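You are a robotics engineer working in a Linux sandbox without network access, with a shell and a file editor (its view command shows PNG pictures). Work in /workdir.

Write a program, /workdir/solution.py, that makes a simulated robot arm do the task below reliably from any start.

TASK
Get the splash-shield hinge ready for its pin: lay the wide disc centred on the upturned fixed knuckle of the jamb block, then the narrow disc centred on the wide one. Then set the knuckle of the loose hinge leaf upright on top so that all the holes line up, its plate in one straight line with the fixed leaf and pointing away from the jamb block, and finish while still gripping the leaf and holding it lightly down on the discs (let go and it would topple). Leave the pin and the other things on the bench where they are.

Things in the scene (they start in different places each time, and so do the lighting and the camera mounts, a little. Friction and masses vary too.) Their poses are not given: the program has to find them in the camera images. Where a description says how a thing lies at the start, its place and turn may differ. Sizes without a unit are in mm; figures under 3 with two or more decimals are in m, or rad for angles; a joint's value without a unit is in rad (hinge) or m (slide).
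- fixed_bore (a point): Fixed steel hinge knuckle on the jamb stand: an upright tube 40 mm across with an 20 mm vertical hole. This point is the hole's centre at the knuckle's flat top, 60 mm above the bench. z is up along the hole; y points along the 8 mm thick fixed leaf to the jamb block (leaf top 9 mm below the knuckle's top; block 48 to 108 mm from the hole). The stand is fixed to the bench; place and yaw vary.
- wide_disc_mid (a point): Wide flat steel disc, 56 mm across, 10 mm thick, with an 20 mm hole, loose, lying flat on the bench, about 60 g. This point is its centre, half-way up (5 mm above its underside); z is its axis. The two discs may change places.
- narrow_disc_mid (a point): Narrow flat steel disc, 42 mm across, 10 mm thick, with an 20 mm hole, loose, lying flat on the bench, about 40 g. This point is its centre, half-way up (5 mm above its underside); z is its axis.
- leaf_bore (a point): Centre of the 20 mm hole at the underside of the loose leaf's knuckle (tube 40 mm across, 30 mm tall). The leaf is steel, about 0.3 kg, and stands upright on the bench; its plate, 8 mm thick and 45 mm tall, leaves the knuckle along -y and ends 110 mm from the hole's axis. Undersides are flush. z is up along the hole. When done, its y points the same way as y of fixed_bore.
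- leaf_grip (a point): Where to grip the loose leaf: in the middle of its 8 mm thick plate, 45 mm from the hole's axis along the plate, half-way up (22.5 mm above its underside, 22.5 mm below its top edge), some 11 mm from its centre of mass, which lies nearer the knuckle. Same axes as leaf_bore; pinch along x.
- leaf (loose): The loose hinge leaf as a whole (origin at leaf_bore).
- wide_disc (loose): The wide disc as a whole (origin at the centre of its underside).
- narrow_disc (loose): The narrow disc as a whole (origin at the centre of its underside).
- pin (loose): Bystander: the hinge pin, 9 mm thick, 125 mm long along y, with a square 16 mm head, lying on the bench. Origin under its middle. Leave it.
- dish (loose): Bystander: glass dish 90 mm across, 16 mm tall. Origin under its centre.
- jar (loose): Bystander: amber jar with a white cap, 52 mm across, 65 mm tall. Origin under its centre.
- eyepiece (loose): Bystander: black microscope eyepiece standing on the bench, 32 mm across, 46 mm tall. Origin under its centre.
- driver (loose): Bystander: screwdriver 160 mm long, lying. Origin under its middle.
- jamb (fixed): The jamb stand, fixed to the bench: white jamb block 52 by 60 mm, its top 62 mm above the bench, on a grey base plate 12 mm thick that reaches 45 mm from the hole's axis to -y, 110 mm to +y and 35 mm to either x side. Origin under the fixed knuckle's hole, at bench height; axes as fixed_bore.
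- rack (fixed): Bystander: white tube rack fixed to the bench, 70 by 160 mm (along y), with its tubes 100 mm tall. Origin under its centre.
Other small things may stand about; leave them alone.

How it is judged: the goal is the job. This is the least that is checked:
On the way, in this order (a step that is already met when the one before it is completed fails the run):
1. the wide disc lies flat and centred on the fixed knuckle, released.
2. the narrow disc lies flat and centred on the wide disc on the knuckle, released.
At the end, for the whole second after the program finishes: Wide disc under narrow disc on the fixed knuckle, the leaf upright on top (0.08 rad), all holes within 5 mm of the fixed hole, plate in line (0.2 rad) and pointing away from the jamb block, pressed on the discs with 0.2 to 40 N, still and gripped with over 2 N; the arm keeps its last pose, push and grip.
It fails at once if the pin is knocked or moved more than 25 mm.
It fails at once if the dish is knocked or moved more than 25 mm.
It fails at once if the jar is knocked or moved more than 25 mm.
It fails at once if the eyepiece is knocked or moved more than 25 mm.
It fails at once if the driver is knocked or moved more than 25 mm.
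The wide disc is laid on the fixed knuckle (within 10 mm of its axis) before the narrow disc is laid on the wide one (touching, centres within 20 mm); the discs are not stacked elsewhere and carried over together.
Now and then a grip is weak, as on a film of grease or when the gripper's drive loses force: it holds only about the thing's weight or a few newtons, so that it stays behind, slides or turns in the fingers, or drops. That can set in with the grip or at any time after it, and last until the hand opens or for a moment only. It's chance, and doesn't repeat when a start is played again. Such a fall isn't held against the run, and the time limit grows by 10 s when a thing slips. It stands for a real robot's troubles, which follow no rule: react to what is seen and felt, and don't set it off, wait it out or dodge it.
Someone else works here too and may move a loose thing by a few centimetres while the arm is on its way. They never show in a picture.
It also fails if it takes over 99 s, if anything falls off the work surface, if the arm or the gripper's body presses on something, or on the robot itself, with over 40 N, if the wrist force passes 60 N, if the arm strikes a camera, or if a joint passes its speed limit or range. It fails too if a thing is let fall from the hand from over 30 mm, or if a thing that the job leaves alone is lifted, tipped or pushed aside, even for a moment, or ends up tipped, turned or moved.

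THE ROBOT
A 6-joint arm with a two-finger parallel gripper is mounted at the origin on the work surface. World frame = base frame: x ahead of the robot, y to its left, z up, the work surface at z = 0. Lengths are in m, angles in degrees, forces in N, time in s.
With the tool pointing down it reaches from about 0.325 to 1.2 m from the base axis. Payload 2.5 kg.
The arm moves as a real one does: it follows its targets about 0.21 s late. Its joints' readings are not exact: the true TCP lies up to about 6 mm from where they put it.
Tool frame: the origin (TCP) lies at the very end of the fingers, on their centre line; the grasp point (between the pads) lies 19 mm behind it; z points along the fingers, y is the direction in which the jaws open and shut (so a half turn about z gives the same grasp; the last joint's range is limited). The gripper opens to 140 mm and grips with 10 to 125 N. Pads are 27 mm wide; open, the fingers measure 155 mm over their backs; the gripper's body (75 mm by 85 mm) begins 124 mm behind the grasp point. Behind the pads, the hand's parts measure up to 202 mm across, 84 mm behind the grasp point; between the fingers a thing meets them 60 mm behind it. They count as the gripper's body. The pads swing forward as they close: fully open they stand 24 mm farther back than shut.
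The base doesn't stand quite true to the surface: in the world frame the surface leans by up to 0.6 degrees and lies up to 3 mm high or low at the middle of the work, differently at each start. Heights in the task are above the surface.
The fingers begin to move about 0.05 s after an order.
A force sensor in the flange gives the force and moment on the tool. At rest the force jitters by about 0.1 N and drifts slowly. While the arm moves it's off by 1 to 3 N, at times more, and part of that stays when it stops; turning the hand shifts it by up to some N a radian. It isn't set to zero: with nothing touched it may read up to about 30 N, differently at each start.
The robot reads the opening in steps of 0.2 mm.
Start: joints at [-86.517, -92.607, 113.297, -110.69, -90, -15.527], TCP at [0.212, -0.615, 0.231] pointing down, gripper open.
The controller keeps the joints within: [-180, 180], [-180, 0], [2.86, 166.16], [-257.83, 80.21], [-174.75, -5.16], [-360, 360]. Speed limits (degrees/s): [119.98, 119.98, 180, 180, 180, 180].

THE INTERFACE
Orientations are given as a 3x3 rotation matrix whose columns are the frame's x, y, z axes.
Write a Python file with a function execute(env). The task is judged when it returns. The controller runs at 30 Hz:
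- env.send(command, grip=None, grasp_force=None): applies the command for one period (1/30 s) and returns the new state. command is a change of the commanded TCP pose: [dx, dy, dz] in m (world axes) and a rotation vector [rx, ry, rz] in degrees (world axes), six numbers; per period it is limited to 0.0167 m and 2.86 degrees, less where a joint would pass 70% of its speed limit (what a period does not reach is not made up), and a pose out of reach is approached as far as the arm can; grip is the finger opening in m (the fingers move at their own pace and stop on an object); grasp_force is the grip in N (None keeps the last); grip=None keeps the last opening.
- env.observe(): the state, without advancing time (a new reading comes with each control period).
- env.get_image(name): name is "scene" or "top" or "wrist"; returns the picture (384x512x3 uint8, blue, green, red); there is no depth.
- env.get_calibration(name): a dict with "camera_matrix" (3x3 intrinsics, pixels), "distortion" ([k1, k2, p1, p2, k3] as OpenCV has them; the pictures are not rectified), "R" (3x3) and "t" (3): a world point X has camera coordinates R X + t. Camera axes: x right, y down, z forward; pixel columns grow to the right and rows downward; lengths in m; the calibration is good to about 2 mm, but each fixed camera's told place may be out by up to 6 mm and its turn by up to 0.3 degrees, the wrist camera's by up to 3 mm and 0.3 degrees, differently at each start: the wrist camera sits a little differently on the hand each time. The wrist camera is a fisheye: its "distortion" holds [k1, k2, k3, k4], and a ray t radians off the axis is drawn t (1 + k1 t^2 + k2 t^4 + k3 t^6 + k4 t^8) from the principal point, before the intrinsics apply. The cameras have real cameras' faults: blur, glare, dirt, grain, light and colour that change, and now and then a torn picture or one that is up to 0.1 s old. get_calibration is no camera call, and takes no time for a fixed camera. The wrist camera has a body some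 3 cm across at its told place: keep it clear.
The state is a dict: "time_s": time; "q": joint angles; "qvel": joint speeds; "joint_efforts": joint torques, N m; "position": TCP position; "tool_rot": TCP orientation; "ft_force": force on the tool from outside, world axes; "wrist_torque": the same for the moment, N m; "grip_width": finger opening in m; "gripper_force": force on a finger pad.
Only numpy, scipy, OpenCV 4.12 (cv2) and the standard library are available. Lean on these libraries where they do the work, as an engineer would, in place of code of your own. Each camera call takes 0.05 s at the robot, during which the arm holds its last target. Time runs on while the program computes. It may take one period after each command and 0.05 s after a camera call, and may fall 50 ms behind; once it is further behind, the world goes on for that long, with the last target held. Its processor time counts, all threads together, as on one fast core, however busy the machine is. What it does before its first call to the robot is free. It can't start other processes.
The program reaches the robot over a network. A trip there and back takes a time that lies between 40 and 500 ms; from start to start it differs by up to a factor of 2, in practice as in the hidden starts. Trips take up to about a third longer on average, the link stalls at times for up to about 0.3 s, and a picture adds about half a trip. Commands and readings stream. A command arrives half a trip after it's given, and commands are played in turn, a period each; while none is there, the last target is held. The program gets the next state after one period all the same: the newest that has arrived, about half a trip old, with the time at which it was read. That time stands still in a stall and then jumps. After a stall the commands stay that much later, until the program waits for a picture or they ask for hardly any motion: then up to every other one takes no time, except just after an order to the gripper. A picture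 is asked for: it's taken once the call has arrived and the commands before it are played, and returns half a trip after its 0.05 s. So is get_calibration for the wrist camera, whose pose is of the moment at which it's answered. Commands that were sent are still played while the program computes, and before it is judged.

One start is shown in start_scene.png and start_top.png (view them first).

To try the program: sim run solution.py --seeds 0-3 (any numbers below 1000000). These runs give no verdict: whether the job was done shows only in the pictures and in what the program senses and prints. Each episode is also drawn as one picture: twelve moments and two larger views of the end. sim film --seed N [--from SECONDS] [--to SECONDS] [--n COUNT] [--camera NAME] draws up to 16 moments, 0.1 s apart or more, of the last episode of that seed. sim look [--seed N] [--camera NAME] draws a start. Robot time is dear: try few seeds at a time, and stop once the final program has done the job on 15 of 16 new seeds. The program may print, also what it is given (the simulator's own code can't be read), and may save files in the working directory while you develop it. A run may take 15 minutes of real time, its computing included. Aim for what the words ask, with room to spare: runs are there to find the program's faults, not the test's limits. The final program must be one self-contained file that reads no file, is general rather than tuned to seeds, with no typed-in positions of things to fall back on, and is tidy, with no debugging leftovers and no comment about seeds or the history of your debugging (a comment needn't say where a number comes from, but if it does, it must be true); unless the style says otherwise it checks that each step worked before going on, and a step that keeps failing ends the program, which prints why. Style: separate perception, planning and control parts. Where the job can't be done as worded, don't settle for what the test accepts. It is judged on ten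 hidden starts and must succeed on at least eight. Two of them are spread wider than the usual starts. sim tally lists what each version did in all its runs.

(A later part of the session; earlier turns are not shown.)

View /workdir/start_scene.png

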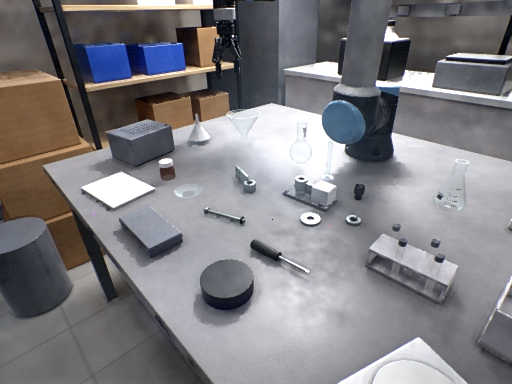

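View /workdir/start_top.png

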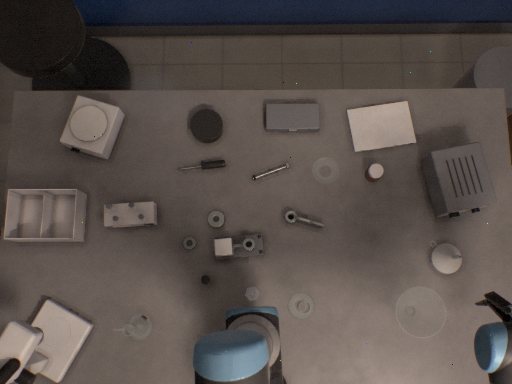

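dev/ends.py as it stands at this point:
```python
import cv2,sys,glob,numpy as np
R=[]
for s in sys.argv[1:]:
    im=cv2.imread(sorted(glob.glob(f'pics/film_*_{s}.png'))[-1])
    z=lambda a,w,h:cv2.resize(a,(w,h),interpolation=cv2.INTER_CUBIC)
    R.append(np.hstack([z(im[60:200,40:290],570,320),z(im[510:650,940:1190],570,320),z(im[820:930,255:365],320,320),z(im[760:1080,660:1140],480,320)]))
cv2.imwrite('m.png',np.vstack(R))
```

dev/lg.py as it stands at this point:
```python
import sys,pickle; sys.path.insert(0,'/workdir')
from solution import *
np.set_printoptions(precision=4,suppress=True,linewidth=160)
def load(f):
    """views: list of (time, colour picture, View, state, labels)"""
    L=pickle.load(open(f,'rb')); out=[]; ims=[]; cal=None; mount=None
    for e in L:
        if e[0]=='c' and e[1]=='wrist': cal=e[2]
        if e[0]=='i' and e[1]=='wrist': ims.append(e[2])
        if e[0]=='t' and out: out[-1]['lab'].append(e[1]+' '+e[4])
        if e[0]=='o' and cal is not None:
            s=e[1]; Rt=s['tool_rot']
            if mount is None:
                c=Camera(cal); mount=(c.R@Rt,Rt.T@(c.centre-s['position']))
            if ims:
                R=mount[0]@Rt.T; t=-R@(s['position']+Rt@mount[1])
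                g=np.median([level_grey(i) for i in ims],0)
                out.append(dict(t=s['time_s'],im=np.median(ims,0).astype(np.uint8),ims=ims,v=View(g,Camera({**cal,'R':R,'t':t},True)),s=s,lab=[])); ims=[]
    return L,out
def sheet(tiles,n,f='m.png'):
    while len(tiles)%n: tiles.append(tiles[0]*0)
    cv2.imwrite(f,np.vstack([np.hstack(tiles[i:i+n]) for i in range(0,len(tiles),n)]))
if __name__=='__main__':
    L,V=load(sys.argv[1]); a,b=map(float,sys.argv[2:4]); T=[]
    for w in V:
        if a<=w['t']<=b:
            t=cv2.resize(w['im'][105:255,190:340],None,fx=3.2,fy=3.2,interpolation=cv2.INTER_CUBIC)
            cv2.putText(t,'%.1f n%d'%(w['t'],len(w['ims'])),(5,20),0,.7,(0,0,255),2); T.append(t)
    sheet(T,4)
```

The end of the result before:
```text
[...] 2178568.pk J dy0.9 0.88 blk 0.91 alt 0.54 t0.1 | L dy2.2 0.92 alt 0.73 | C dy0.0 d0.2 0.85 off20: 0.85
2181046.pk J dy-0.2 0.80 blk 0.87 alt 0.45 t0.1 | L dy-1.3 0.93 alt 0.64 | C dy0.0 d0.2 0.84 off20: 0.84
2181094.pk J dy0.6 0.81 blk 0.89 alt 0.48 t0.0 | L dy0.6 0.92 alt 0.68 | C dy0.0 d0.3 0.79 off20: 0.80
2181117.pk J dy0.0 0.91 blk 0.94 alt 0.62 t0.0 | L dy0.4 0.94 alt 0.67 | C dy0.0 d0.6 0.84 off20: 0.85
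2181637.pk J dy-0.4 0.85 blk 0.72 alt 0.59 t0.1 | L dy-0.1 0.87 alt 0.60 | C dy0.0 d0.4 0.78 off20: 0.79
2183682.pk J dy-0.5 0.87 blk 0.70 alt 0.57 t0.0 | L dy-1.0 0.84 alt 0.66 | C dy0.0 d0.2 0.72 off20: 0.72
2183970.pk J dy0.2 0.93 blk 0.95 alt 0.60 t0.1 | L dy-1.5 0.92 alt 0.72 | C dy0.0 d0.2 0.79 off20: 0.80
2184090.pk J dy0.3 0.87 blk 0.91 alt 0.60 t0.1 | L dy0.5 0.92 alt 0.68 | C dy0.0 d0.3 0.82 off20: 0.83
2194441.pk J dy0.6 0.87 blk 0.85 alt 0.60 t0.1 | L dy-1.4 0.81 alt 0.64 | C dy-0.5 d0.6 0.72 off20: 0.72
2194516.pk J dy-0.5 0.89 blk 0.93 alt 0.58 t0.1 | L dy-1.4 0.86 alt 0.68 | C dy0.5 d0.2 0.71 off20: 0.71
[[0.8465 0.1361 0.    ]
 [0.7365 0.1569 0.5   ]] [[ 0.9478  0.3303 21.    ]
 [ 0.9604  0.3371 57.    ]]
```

```bash
cd /workdir; sim run solution.py --seeds 200-203 | grep -v "drawn\|printed:"; python3 dev/ends.py 200 201 202 203
```

View /workdir/m.png

```text
seed 200: stopped at 99.01 s: out of time (99.01 s, 0.92 s of it while the program computed)
  peaks (forces smoothed over 0.04 s; joint_speed as a share of its limit): {'wrist_N': 17.0, 'joint_speed': 0.48}
    56.0 s, leaf part: the fingers could not be lined up with its plate
    72.1 s, leaf part: the fingers could not be lined up with its plate
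    84.7 s, leaf part: the fingers could not be lined up with its plate
seed 201: ran (63.18 s, 0.57 s of it while the program computed)
  peaks (forces smoothed over 0.04 s; joint_speed as a share of its limit): {'wrist_N': 14.38, 'joint_speed': 0.46}
    Done at 62 s. Discs off the axis, as seen (mm): wide 1.7, narrow 1.0. Pressing with 6.1 N, gripping with 79 N.
seed 202: ran (77.91 s, 0.59 s of it while the program computed)
  peaks (forces smoothed over 0.04 s; joint_speed as a share of its limit): {'wrist_N': 20.37, 'joint_speed': 0.37}
    38.9 s, narrow part: the part slipped out of the fingers
    Done at 76 s. Discs off the axis, as seen (mm): wide 0.2, narrow 0.2. Pressing with 6.5 N, gripping with 80 N.
seed 203: ran (65.22 s, 0.45 s of it while the program computed)
  peaks (forces smoothed over 0.04 s; joint_speed as a share of its limit): {'wrist_N': 24.66, 'joint_speed': 0.47}; upsets: ['wide_disc was moved 23 mm at 3.8 s']
    Done at 63 s. Discs off the axis, as seen (mm): wide 1.4, narrow 1.3. Pressing with 6.6 N, gripping with 80 N.
4 run
```

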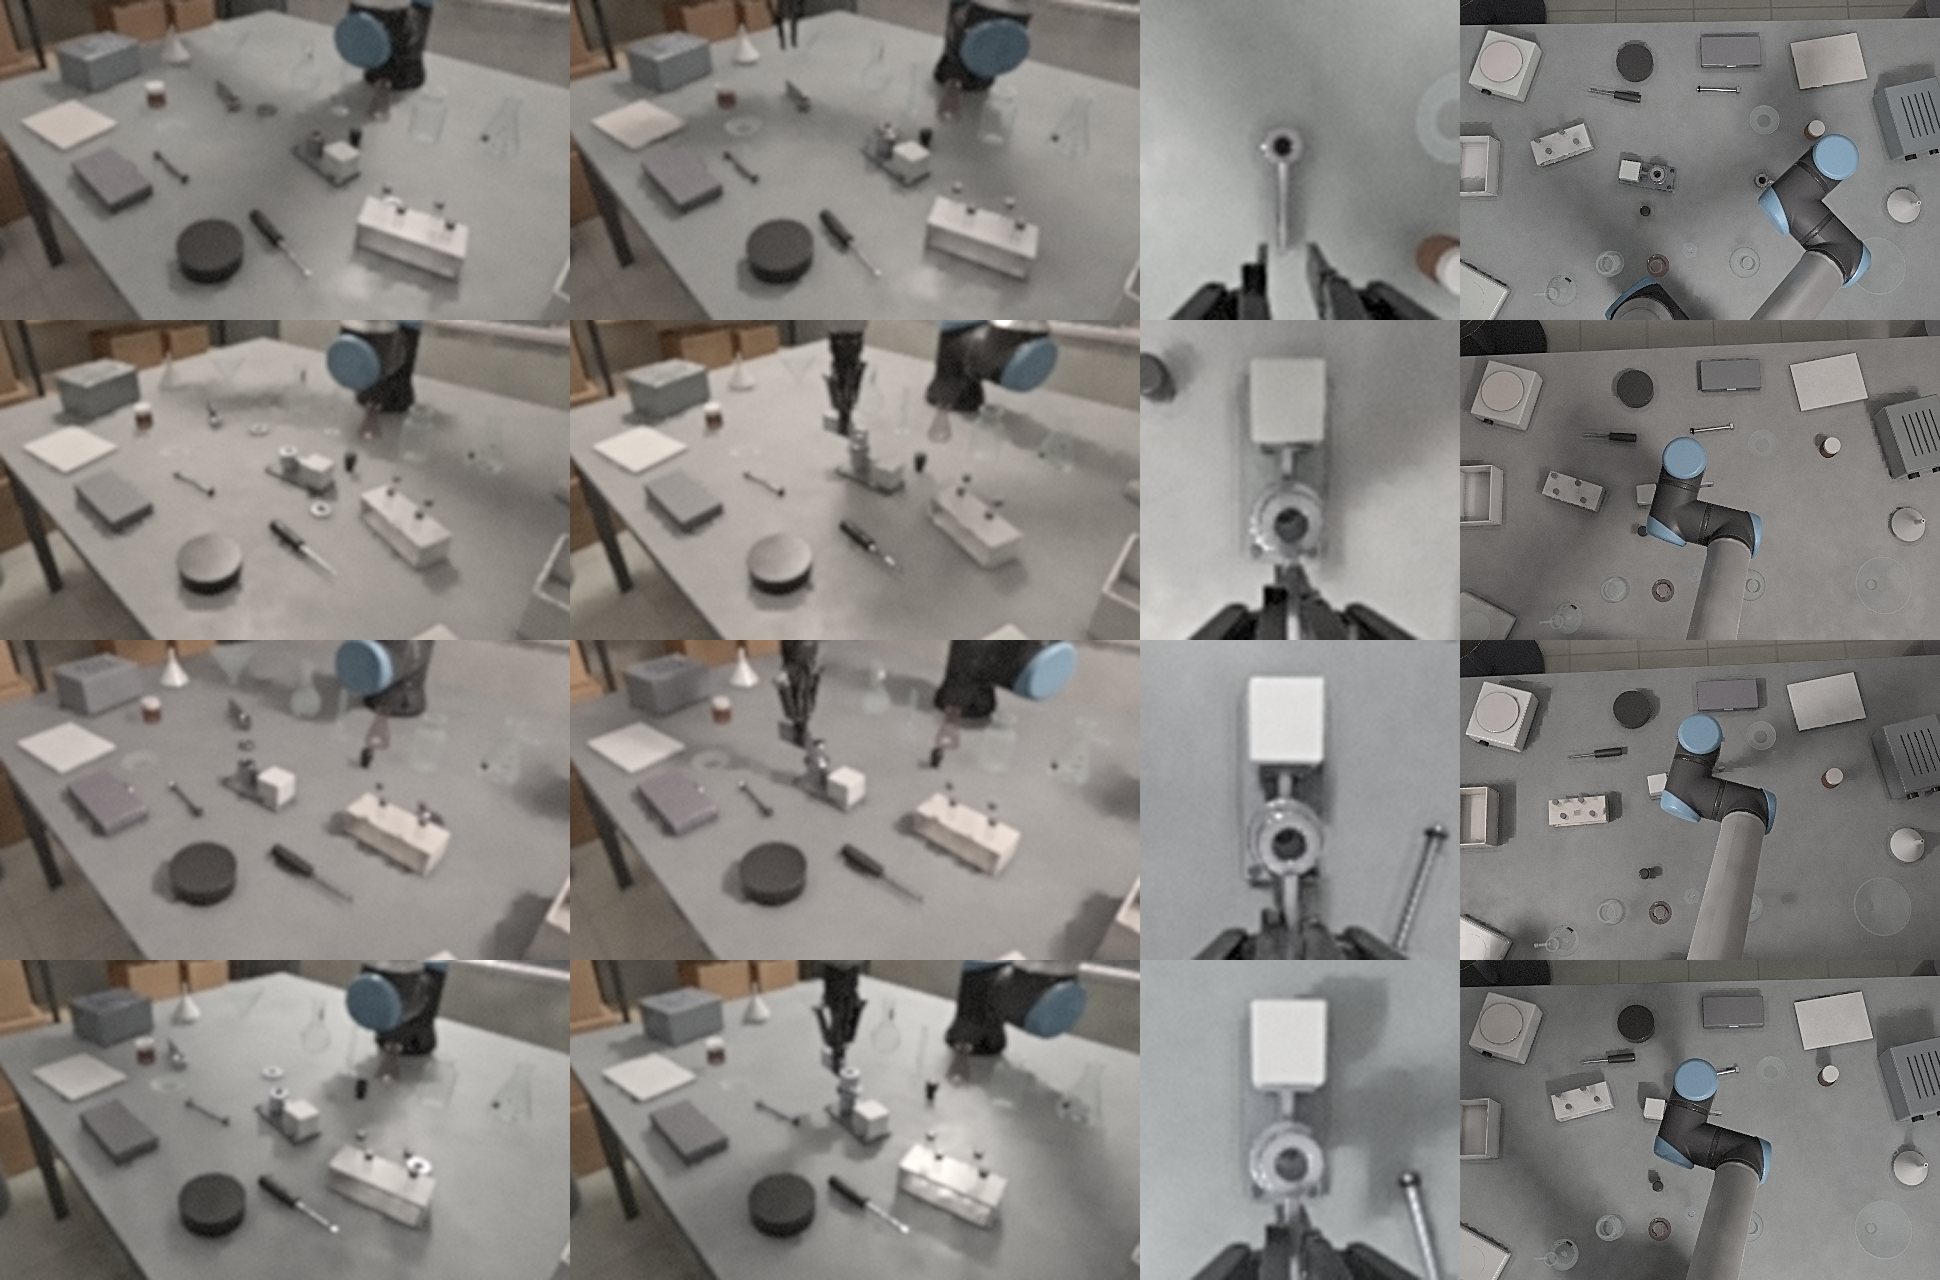

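```bash
cd /workdir; (cat solution.py dev/wrap.py; cat <<'E'
Job.TRIES=1
E
) > dev/traced.py; sim run dev/traced.py --seeds 200 | tee dev/o200.txt | grep -v "touch\|inspect_stack\| fit"; python3 dev/lg.py $(grep -o 'dev/d/run_[0-9]*.pk' dev/o200.txt) 39 52
```

View /workdir/m.png

```text
seed 200: ran (57.96 s, 0.53 s of it while the program computed)
  peaks (forces smoothed over 0.04 s; joint_speed as a share of its limit): {'wrist_N': 18.64, 'joint_speed': 0.48}
  printed:
    0.0-0.0 find_parts 0.0000 -> wide:M([433.4 -129.5 0.0 0.0d] 0.88) narrow:M([533.8 306.9 0.0 0.0d] 0.58) leaf:M([490.1 -202.9 0.0 -14.5d] 0.81) jamb:M([505.7 98.5 0.0 -11.5d] 0.93)
    4.8-4.8 find_part_near 0.0750 -> (wide M([434.5 -117.4 0.0 0.0d] 0.88))
    4.8-4.8 choose_grasp_yaw 0.0740 1.3701 -> 1.3701
    7.0-7.0 find_part_near 0.0750 -> (wide M([434.9 -116.1 0.0 0.0d] 0.84))
    15.2-15.2 find_part_near 0.0350 -> (jamb M([507.2 108.0 -1.4 -10.7d] 0.90))
    15.2-15.2 measure_hold wide -> ([-0.4  1. ] -0.0006 None)
    24.0-24.0 find_part_near 0.0750 -> (narrow M([533.1 315.1 -1.1 0.0d] 0.86))
    24.0-24.0 choose_grasp_yaw 0.0600 1.3844 -> 0.7037
    26.5-26.5 find_part_near 0.0750 -> (narrow M([535.9 314.4 -1.1 0.0d] 0.89))
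    34.4-34.4 measure_hold narrow -> ([1.1 1.2] 0.0008 None)
         rim [506.6 106.9  58.8] 0.65
    42.5-42.5 find_part_near 0.0750 -> (leaf M([490.9 -190.5 -1.7 -14.0d] 0.77))
    44.5-44.5 confirm_leaf  -> M([491.2 -190.0 -1.7 -14.0d] 0.53)
    46.4-46.4 find_part_near 0.0750 -> (leaf M([490.7 -190.3 -1.7 -13.9d] 0.79))
    48.4-48.4 confirm_leaf  -> M([491.2 -190.2 -1.7 -13.9d] 0.53)
    50.3-50.3 find_part_near 0.0750 -> (leaf M([490.7 -190.4 -1.7 -13.9d] 0.79))
    52.3-52.3 confirm_leaf  -> M([491.2 -190.1 -1.7 -13.9d] 0.53)
    54.2-54.2 find_part_near 0.0750 -> (leaf M([490.6 -190.4 -1.7 -13.9d] 0.78))
    56.1-56.1 confirm_leaf  -> M([491.2 -190.2 -1.7 -14.4d] 0.54)
    55.8 s, leaf part: the fingers could not be lined up with its plate
    Gave up: the leaf part failed 1 times; last, the fingers could not be lined up with its plate
    log dev/d/run_2200273.pk
seed 200 drawn, picture: /workdir/pics/film_40_200.png
1 run
```

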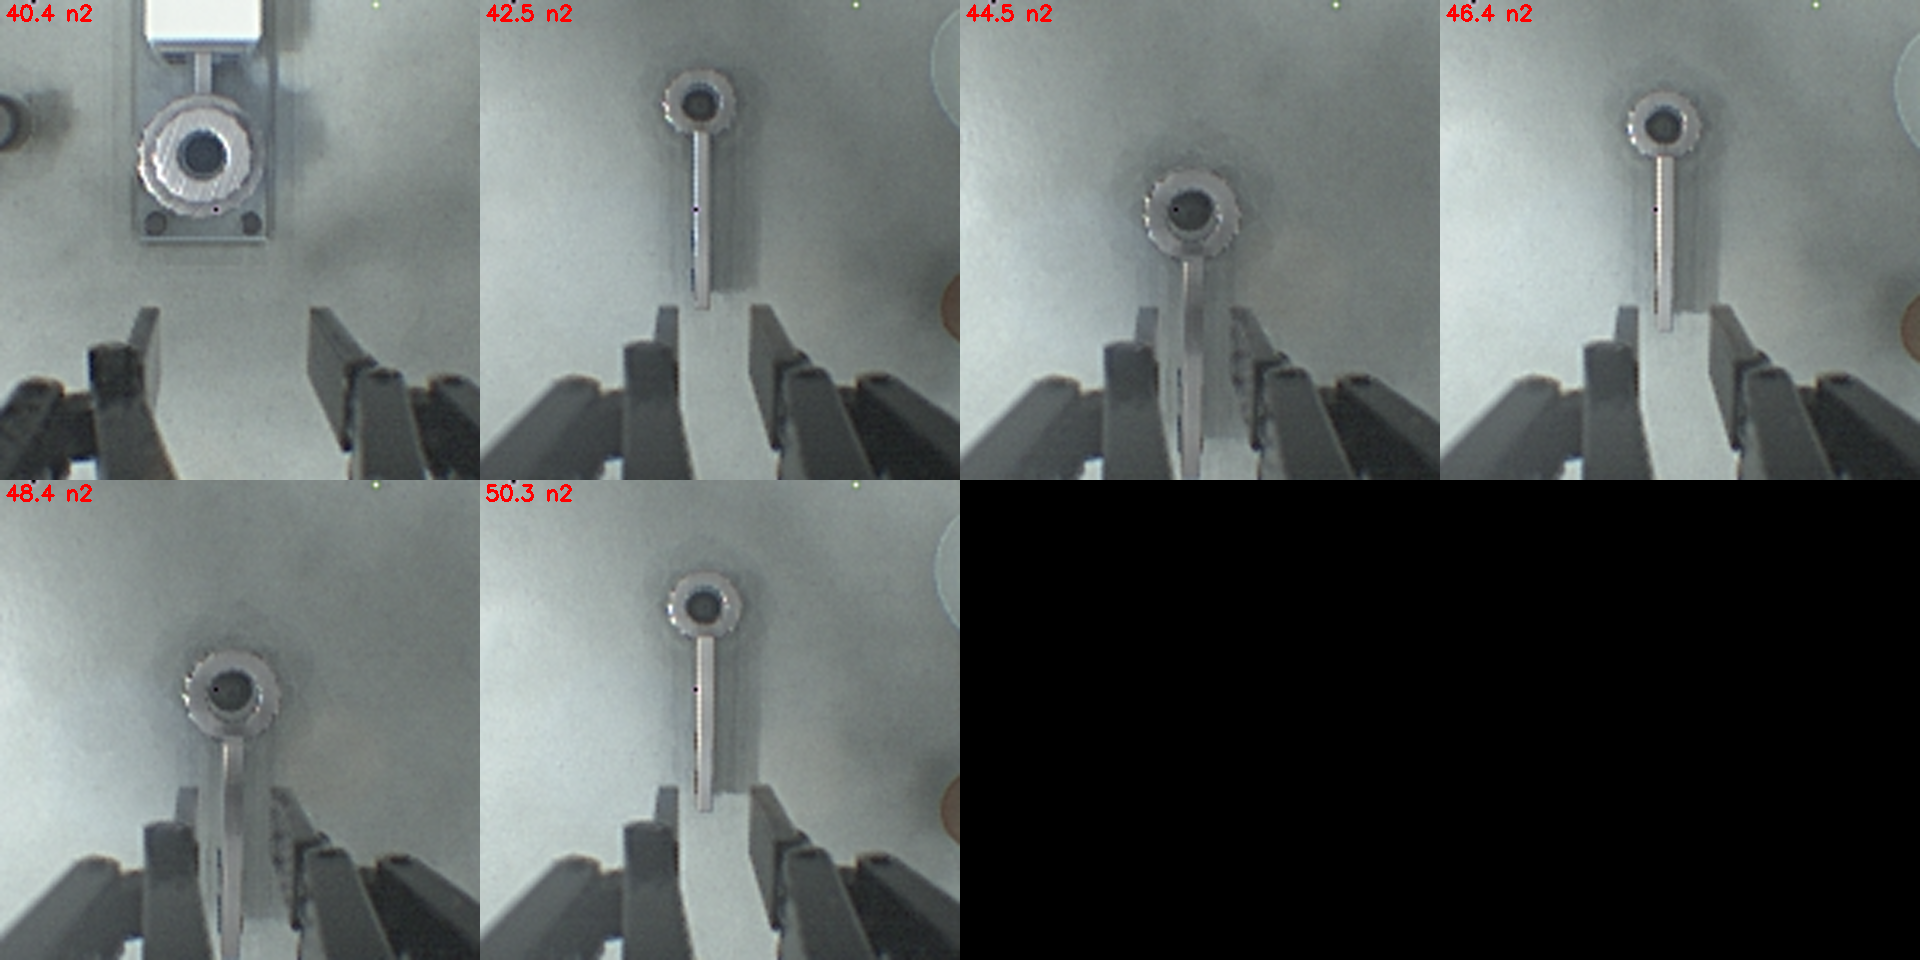

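```bash
cd /workdir; cat > dev/t12.py <<'E'
from lg import *
import glob,re,collections,copy
def variant(w,k,fl):
    v=copy.copy(w['v']); im=np.mean([i*(128/i.mean()) for i in w['ims']],0).astype(np.float32)
    def tens(g,floor):
        gx,gy=cv2.split(g/floor); return np.dstack([gx*gx-gy*gy,2*gx*gy,gx*gx+gy*gy])
    T=tens(v.gradient,v.floor*fl)
    if k:
        g=gradient_of(cv2.GaussianBlur(im[...,2]-im[...,1],(0,0),.9)); gr=np.median(np.linalg.norm(g[90:250:2,130:380:2],axis=-1))
        T=T+tens(g,(2*gr+.2)*k)
    T=cv2.GaussianBlur(T.astype(np.float32),(0,0),.7)
    v.field=np.dstack([soften(v.gradient,v.floor*fl),T[...,:2]/(T[...,2:]+1)]).astype(np.float32); return v
R=collections.defaultdict(list)
for f in sorted(glob.glob('dev/d/run_*.pk'))[2:]:
    L,V=load(f)
    for w in V:
        s=w['s']; p=s['position']; yaw=np.arctan2(s['tool_rot'][1,0],s['tool_rot'][0,0]); J=[]
        for l in w['lab']:
            m=re.match(r'find_part_near \((\w+) M\(\[(\S+) (\S+) (\S+) (\S+)d',l) or re.match(r'confirm_(leaf) M\(\[(\S+) (\S+) (\S+) (\S+)d',l)
            if m and m[1]!='jamb' and f[-10:-3] not in('2183970',):
                g=np.r_[np.array(m.groups()[1:4],float)*MM,np.radians(float(m[5]))]; low=p[2]<.1
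                J.append((m[1]+('_low' if low else '_hover'),IN_HAND['leaf'] if m[1]=='leaf' and low else MODELS[m[1]].edges,g))
        wd=s['grip_width']
        if s['gripper_force']>3:
            n='leaf' if wd<.012 else 'narrow' if wd<.046 else 'wide'
            J.append((n+'_hand',IN_HAND[n],np.r_[p[:2]+turn([.045*(n=='leaf'),0],yaw),p[2]-.004*(n=='leaf'),yaw-np.pi/2*(n=='leaf')]))
        if not J: continue
        vs=[variant(w,0,1),variant(w,1,1),variant(w,0,.6),variant(w,1.5,.7)]
        for n,E,g in J:
            row=[]
            for v in vs:
                m=v.shift_search(E,g,.004,.001)
                t=np.arange(-.03,.031,.0015); S=np.stack(np.meshgrid(t,t),-1).reshape(-1,2); S=S[np.linalg.norm(S,axis=1)>.006]
                px,nr=v.draw(E,m.pose+np.vstack([np.zeros(4),MM*np.eye(4)[:2]]))
                row+=[m.score,v.agreement(E,px[0]+np.tensordot(S,(px[1:]-px[0])/MM,1),nr[0]).max()]
            R[n].append(row)
for n,r in R.items():
    r=np.array(r); print(n,len(r),' | '.join('min %s false %.2f gap %.2f'%(np.sort(r[:,i])[[0,2]].round(2),r[:,i+1].max(),np.sort(r[:,i]-r[:,i+1])[1]) for i in (0,2,4,6)))
E
python3 dev/t12.py
```

```text
wide_hover 20 min [0.81 0.88] false 0.63 gap 0.25 | min [0.79 0.85] false 0.66 gap 0.24 | min [0.82 0.89] false 0.67 gap 0.24 | min [0.81 0.88] false 0.67 gap 0.24
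wide_low 17 min [0.82 0.83] false 0.53 gap 0.38 | min [0.81 0.82] false 0.56 gap 0.37 | min [0.85 0.86] false 0.57 gap 0.34 | min [0.84 0.85] false 0.56 gap 0.34
wide_hand 17 min [0.74 0.78] false 0.46 gap 0.41 | min [0.74 0.76] false 0.52 gap 0.38 | min [0.8  0.81] false 0.48 gap 0.41 | min [0.78 0.8 ] false 0.48 gap 0.40
narrow_hover 16 min [0.85 0.87] false 0.66 gap 0.24 | min [0.85 0.85] false 0.67 gap 0.23 | min [0.88 0.88] false 0.69 gap 0.23 | min [0.87 0.88] false 0.68 gap 0.22
narrow_low 16 min [0.8  0.82] false 0.63 gap 0.29 | min [0.77 0.83] false 0.63 gap 0.29 | min [0.82 0.85] false 0.67 gap 0.27 | min [0.81 0.84] false 0.66 gap 0.27
narrow_hand 18 min [0.72 0.78] false 0.46 gap 0.41 | min [0.7  0.76] false 0.46 gap 0.39 | min [0.74 0.81] false 0.50 gap 0.40 | min [0.73 0.8 ] false 0.49 gap 0.40
leaf_hover 22 min [0.77 0.79] false 0.74 gap 0.20 | min [0.79 0.8 ] false 0.74 gap 0.14 | min [0.79 0.81] false 0.77 gap 0.18 | min [0.79 0.81] false 0.76 gap 0.17
leaf_low 26 min [0.56 0.57] false 0.61 gap 0.17 | min [0.56 0.59] false 0.63 gap 0.16 | min [0.61 0.62] false 0.66 gap 0.14 | min [0.6  0.61] false 0.65 gap 0.15
leaf_hand 70 min [0.51 0.58] false 0.57 gap 0.11 | min [0.49 0.57] false 0.58 gap 0.10 | min [0.56 0.64] false 0.63 gap 0.09 | min [0.54 0.62] false 0.62 gap 0.09
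```

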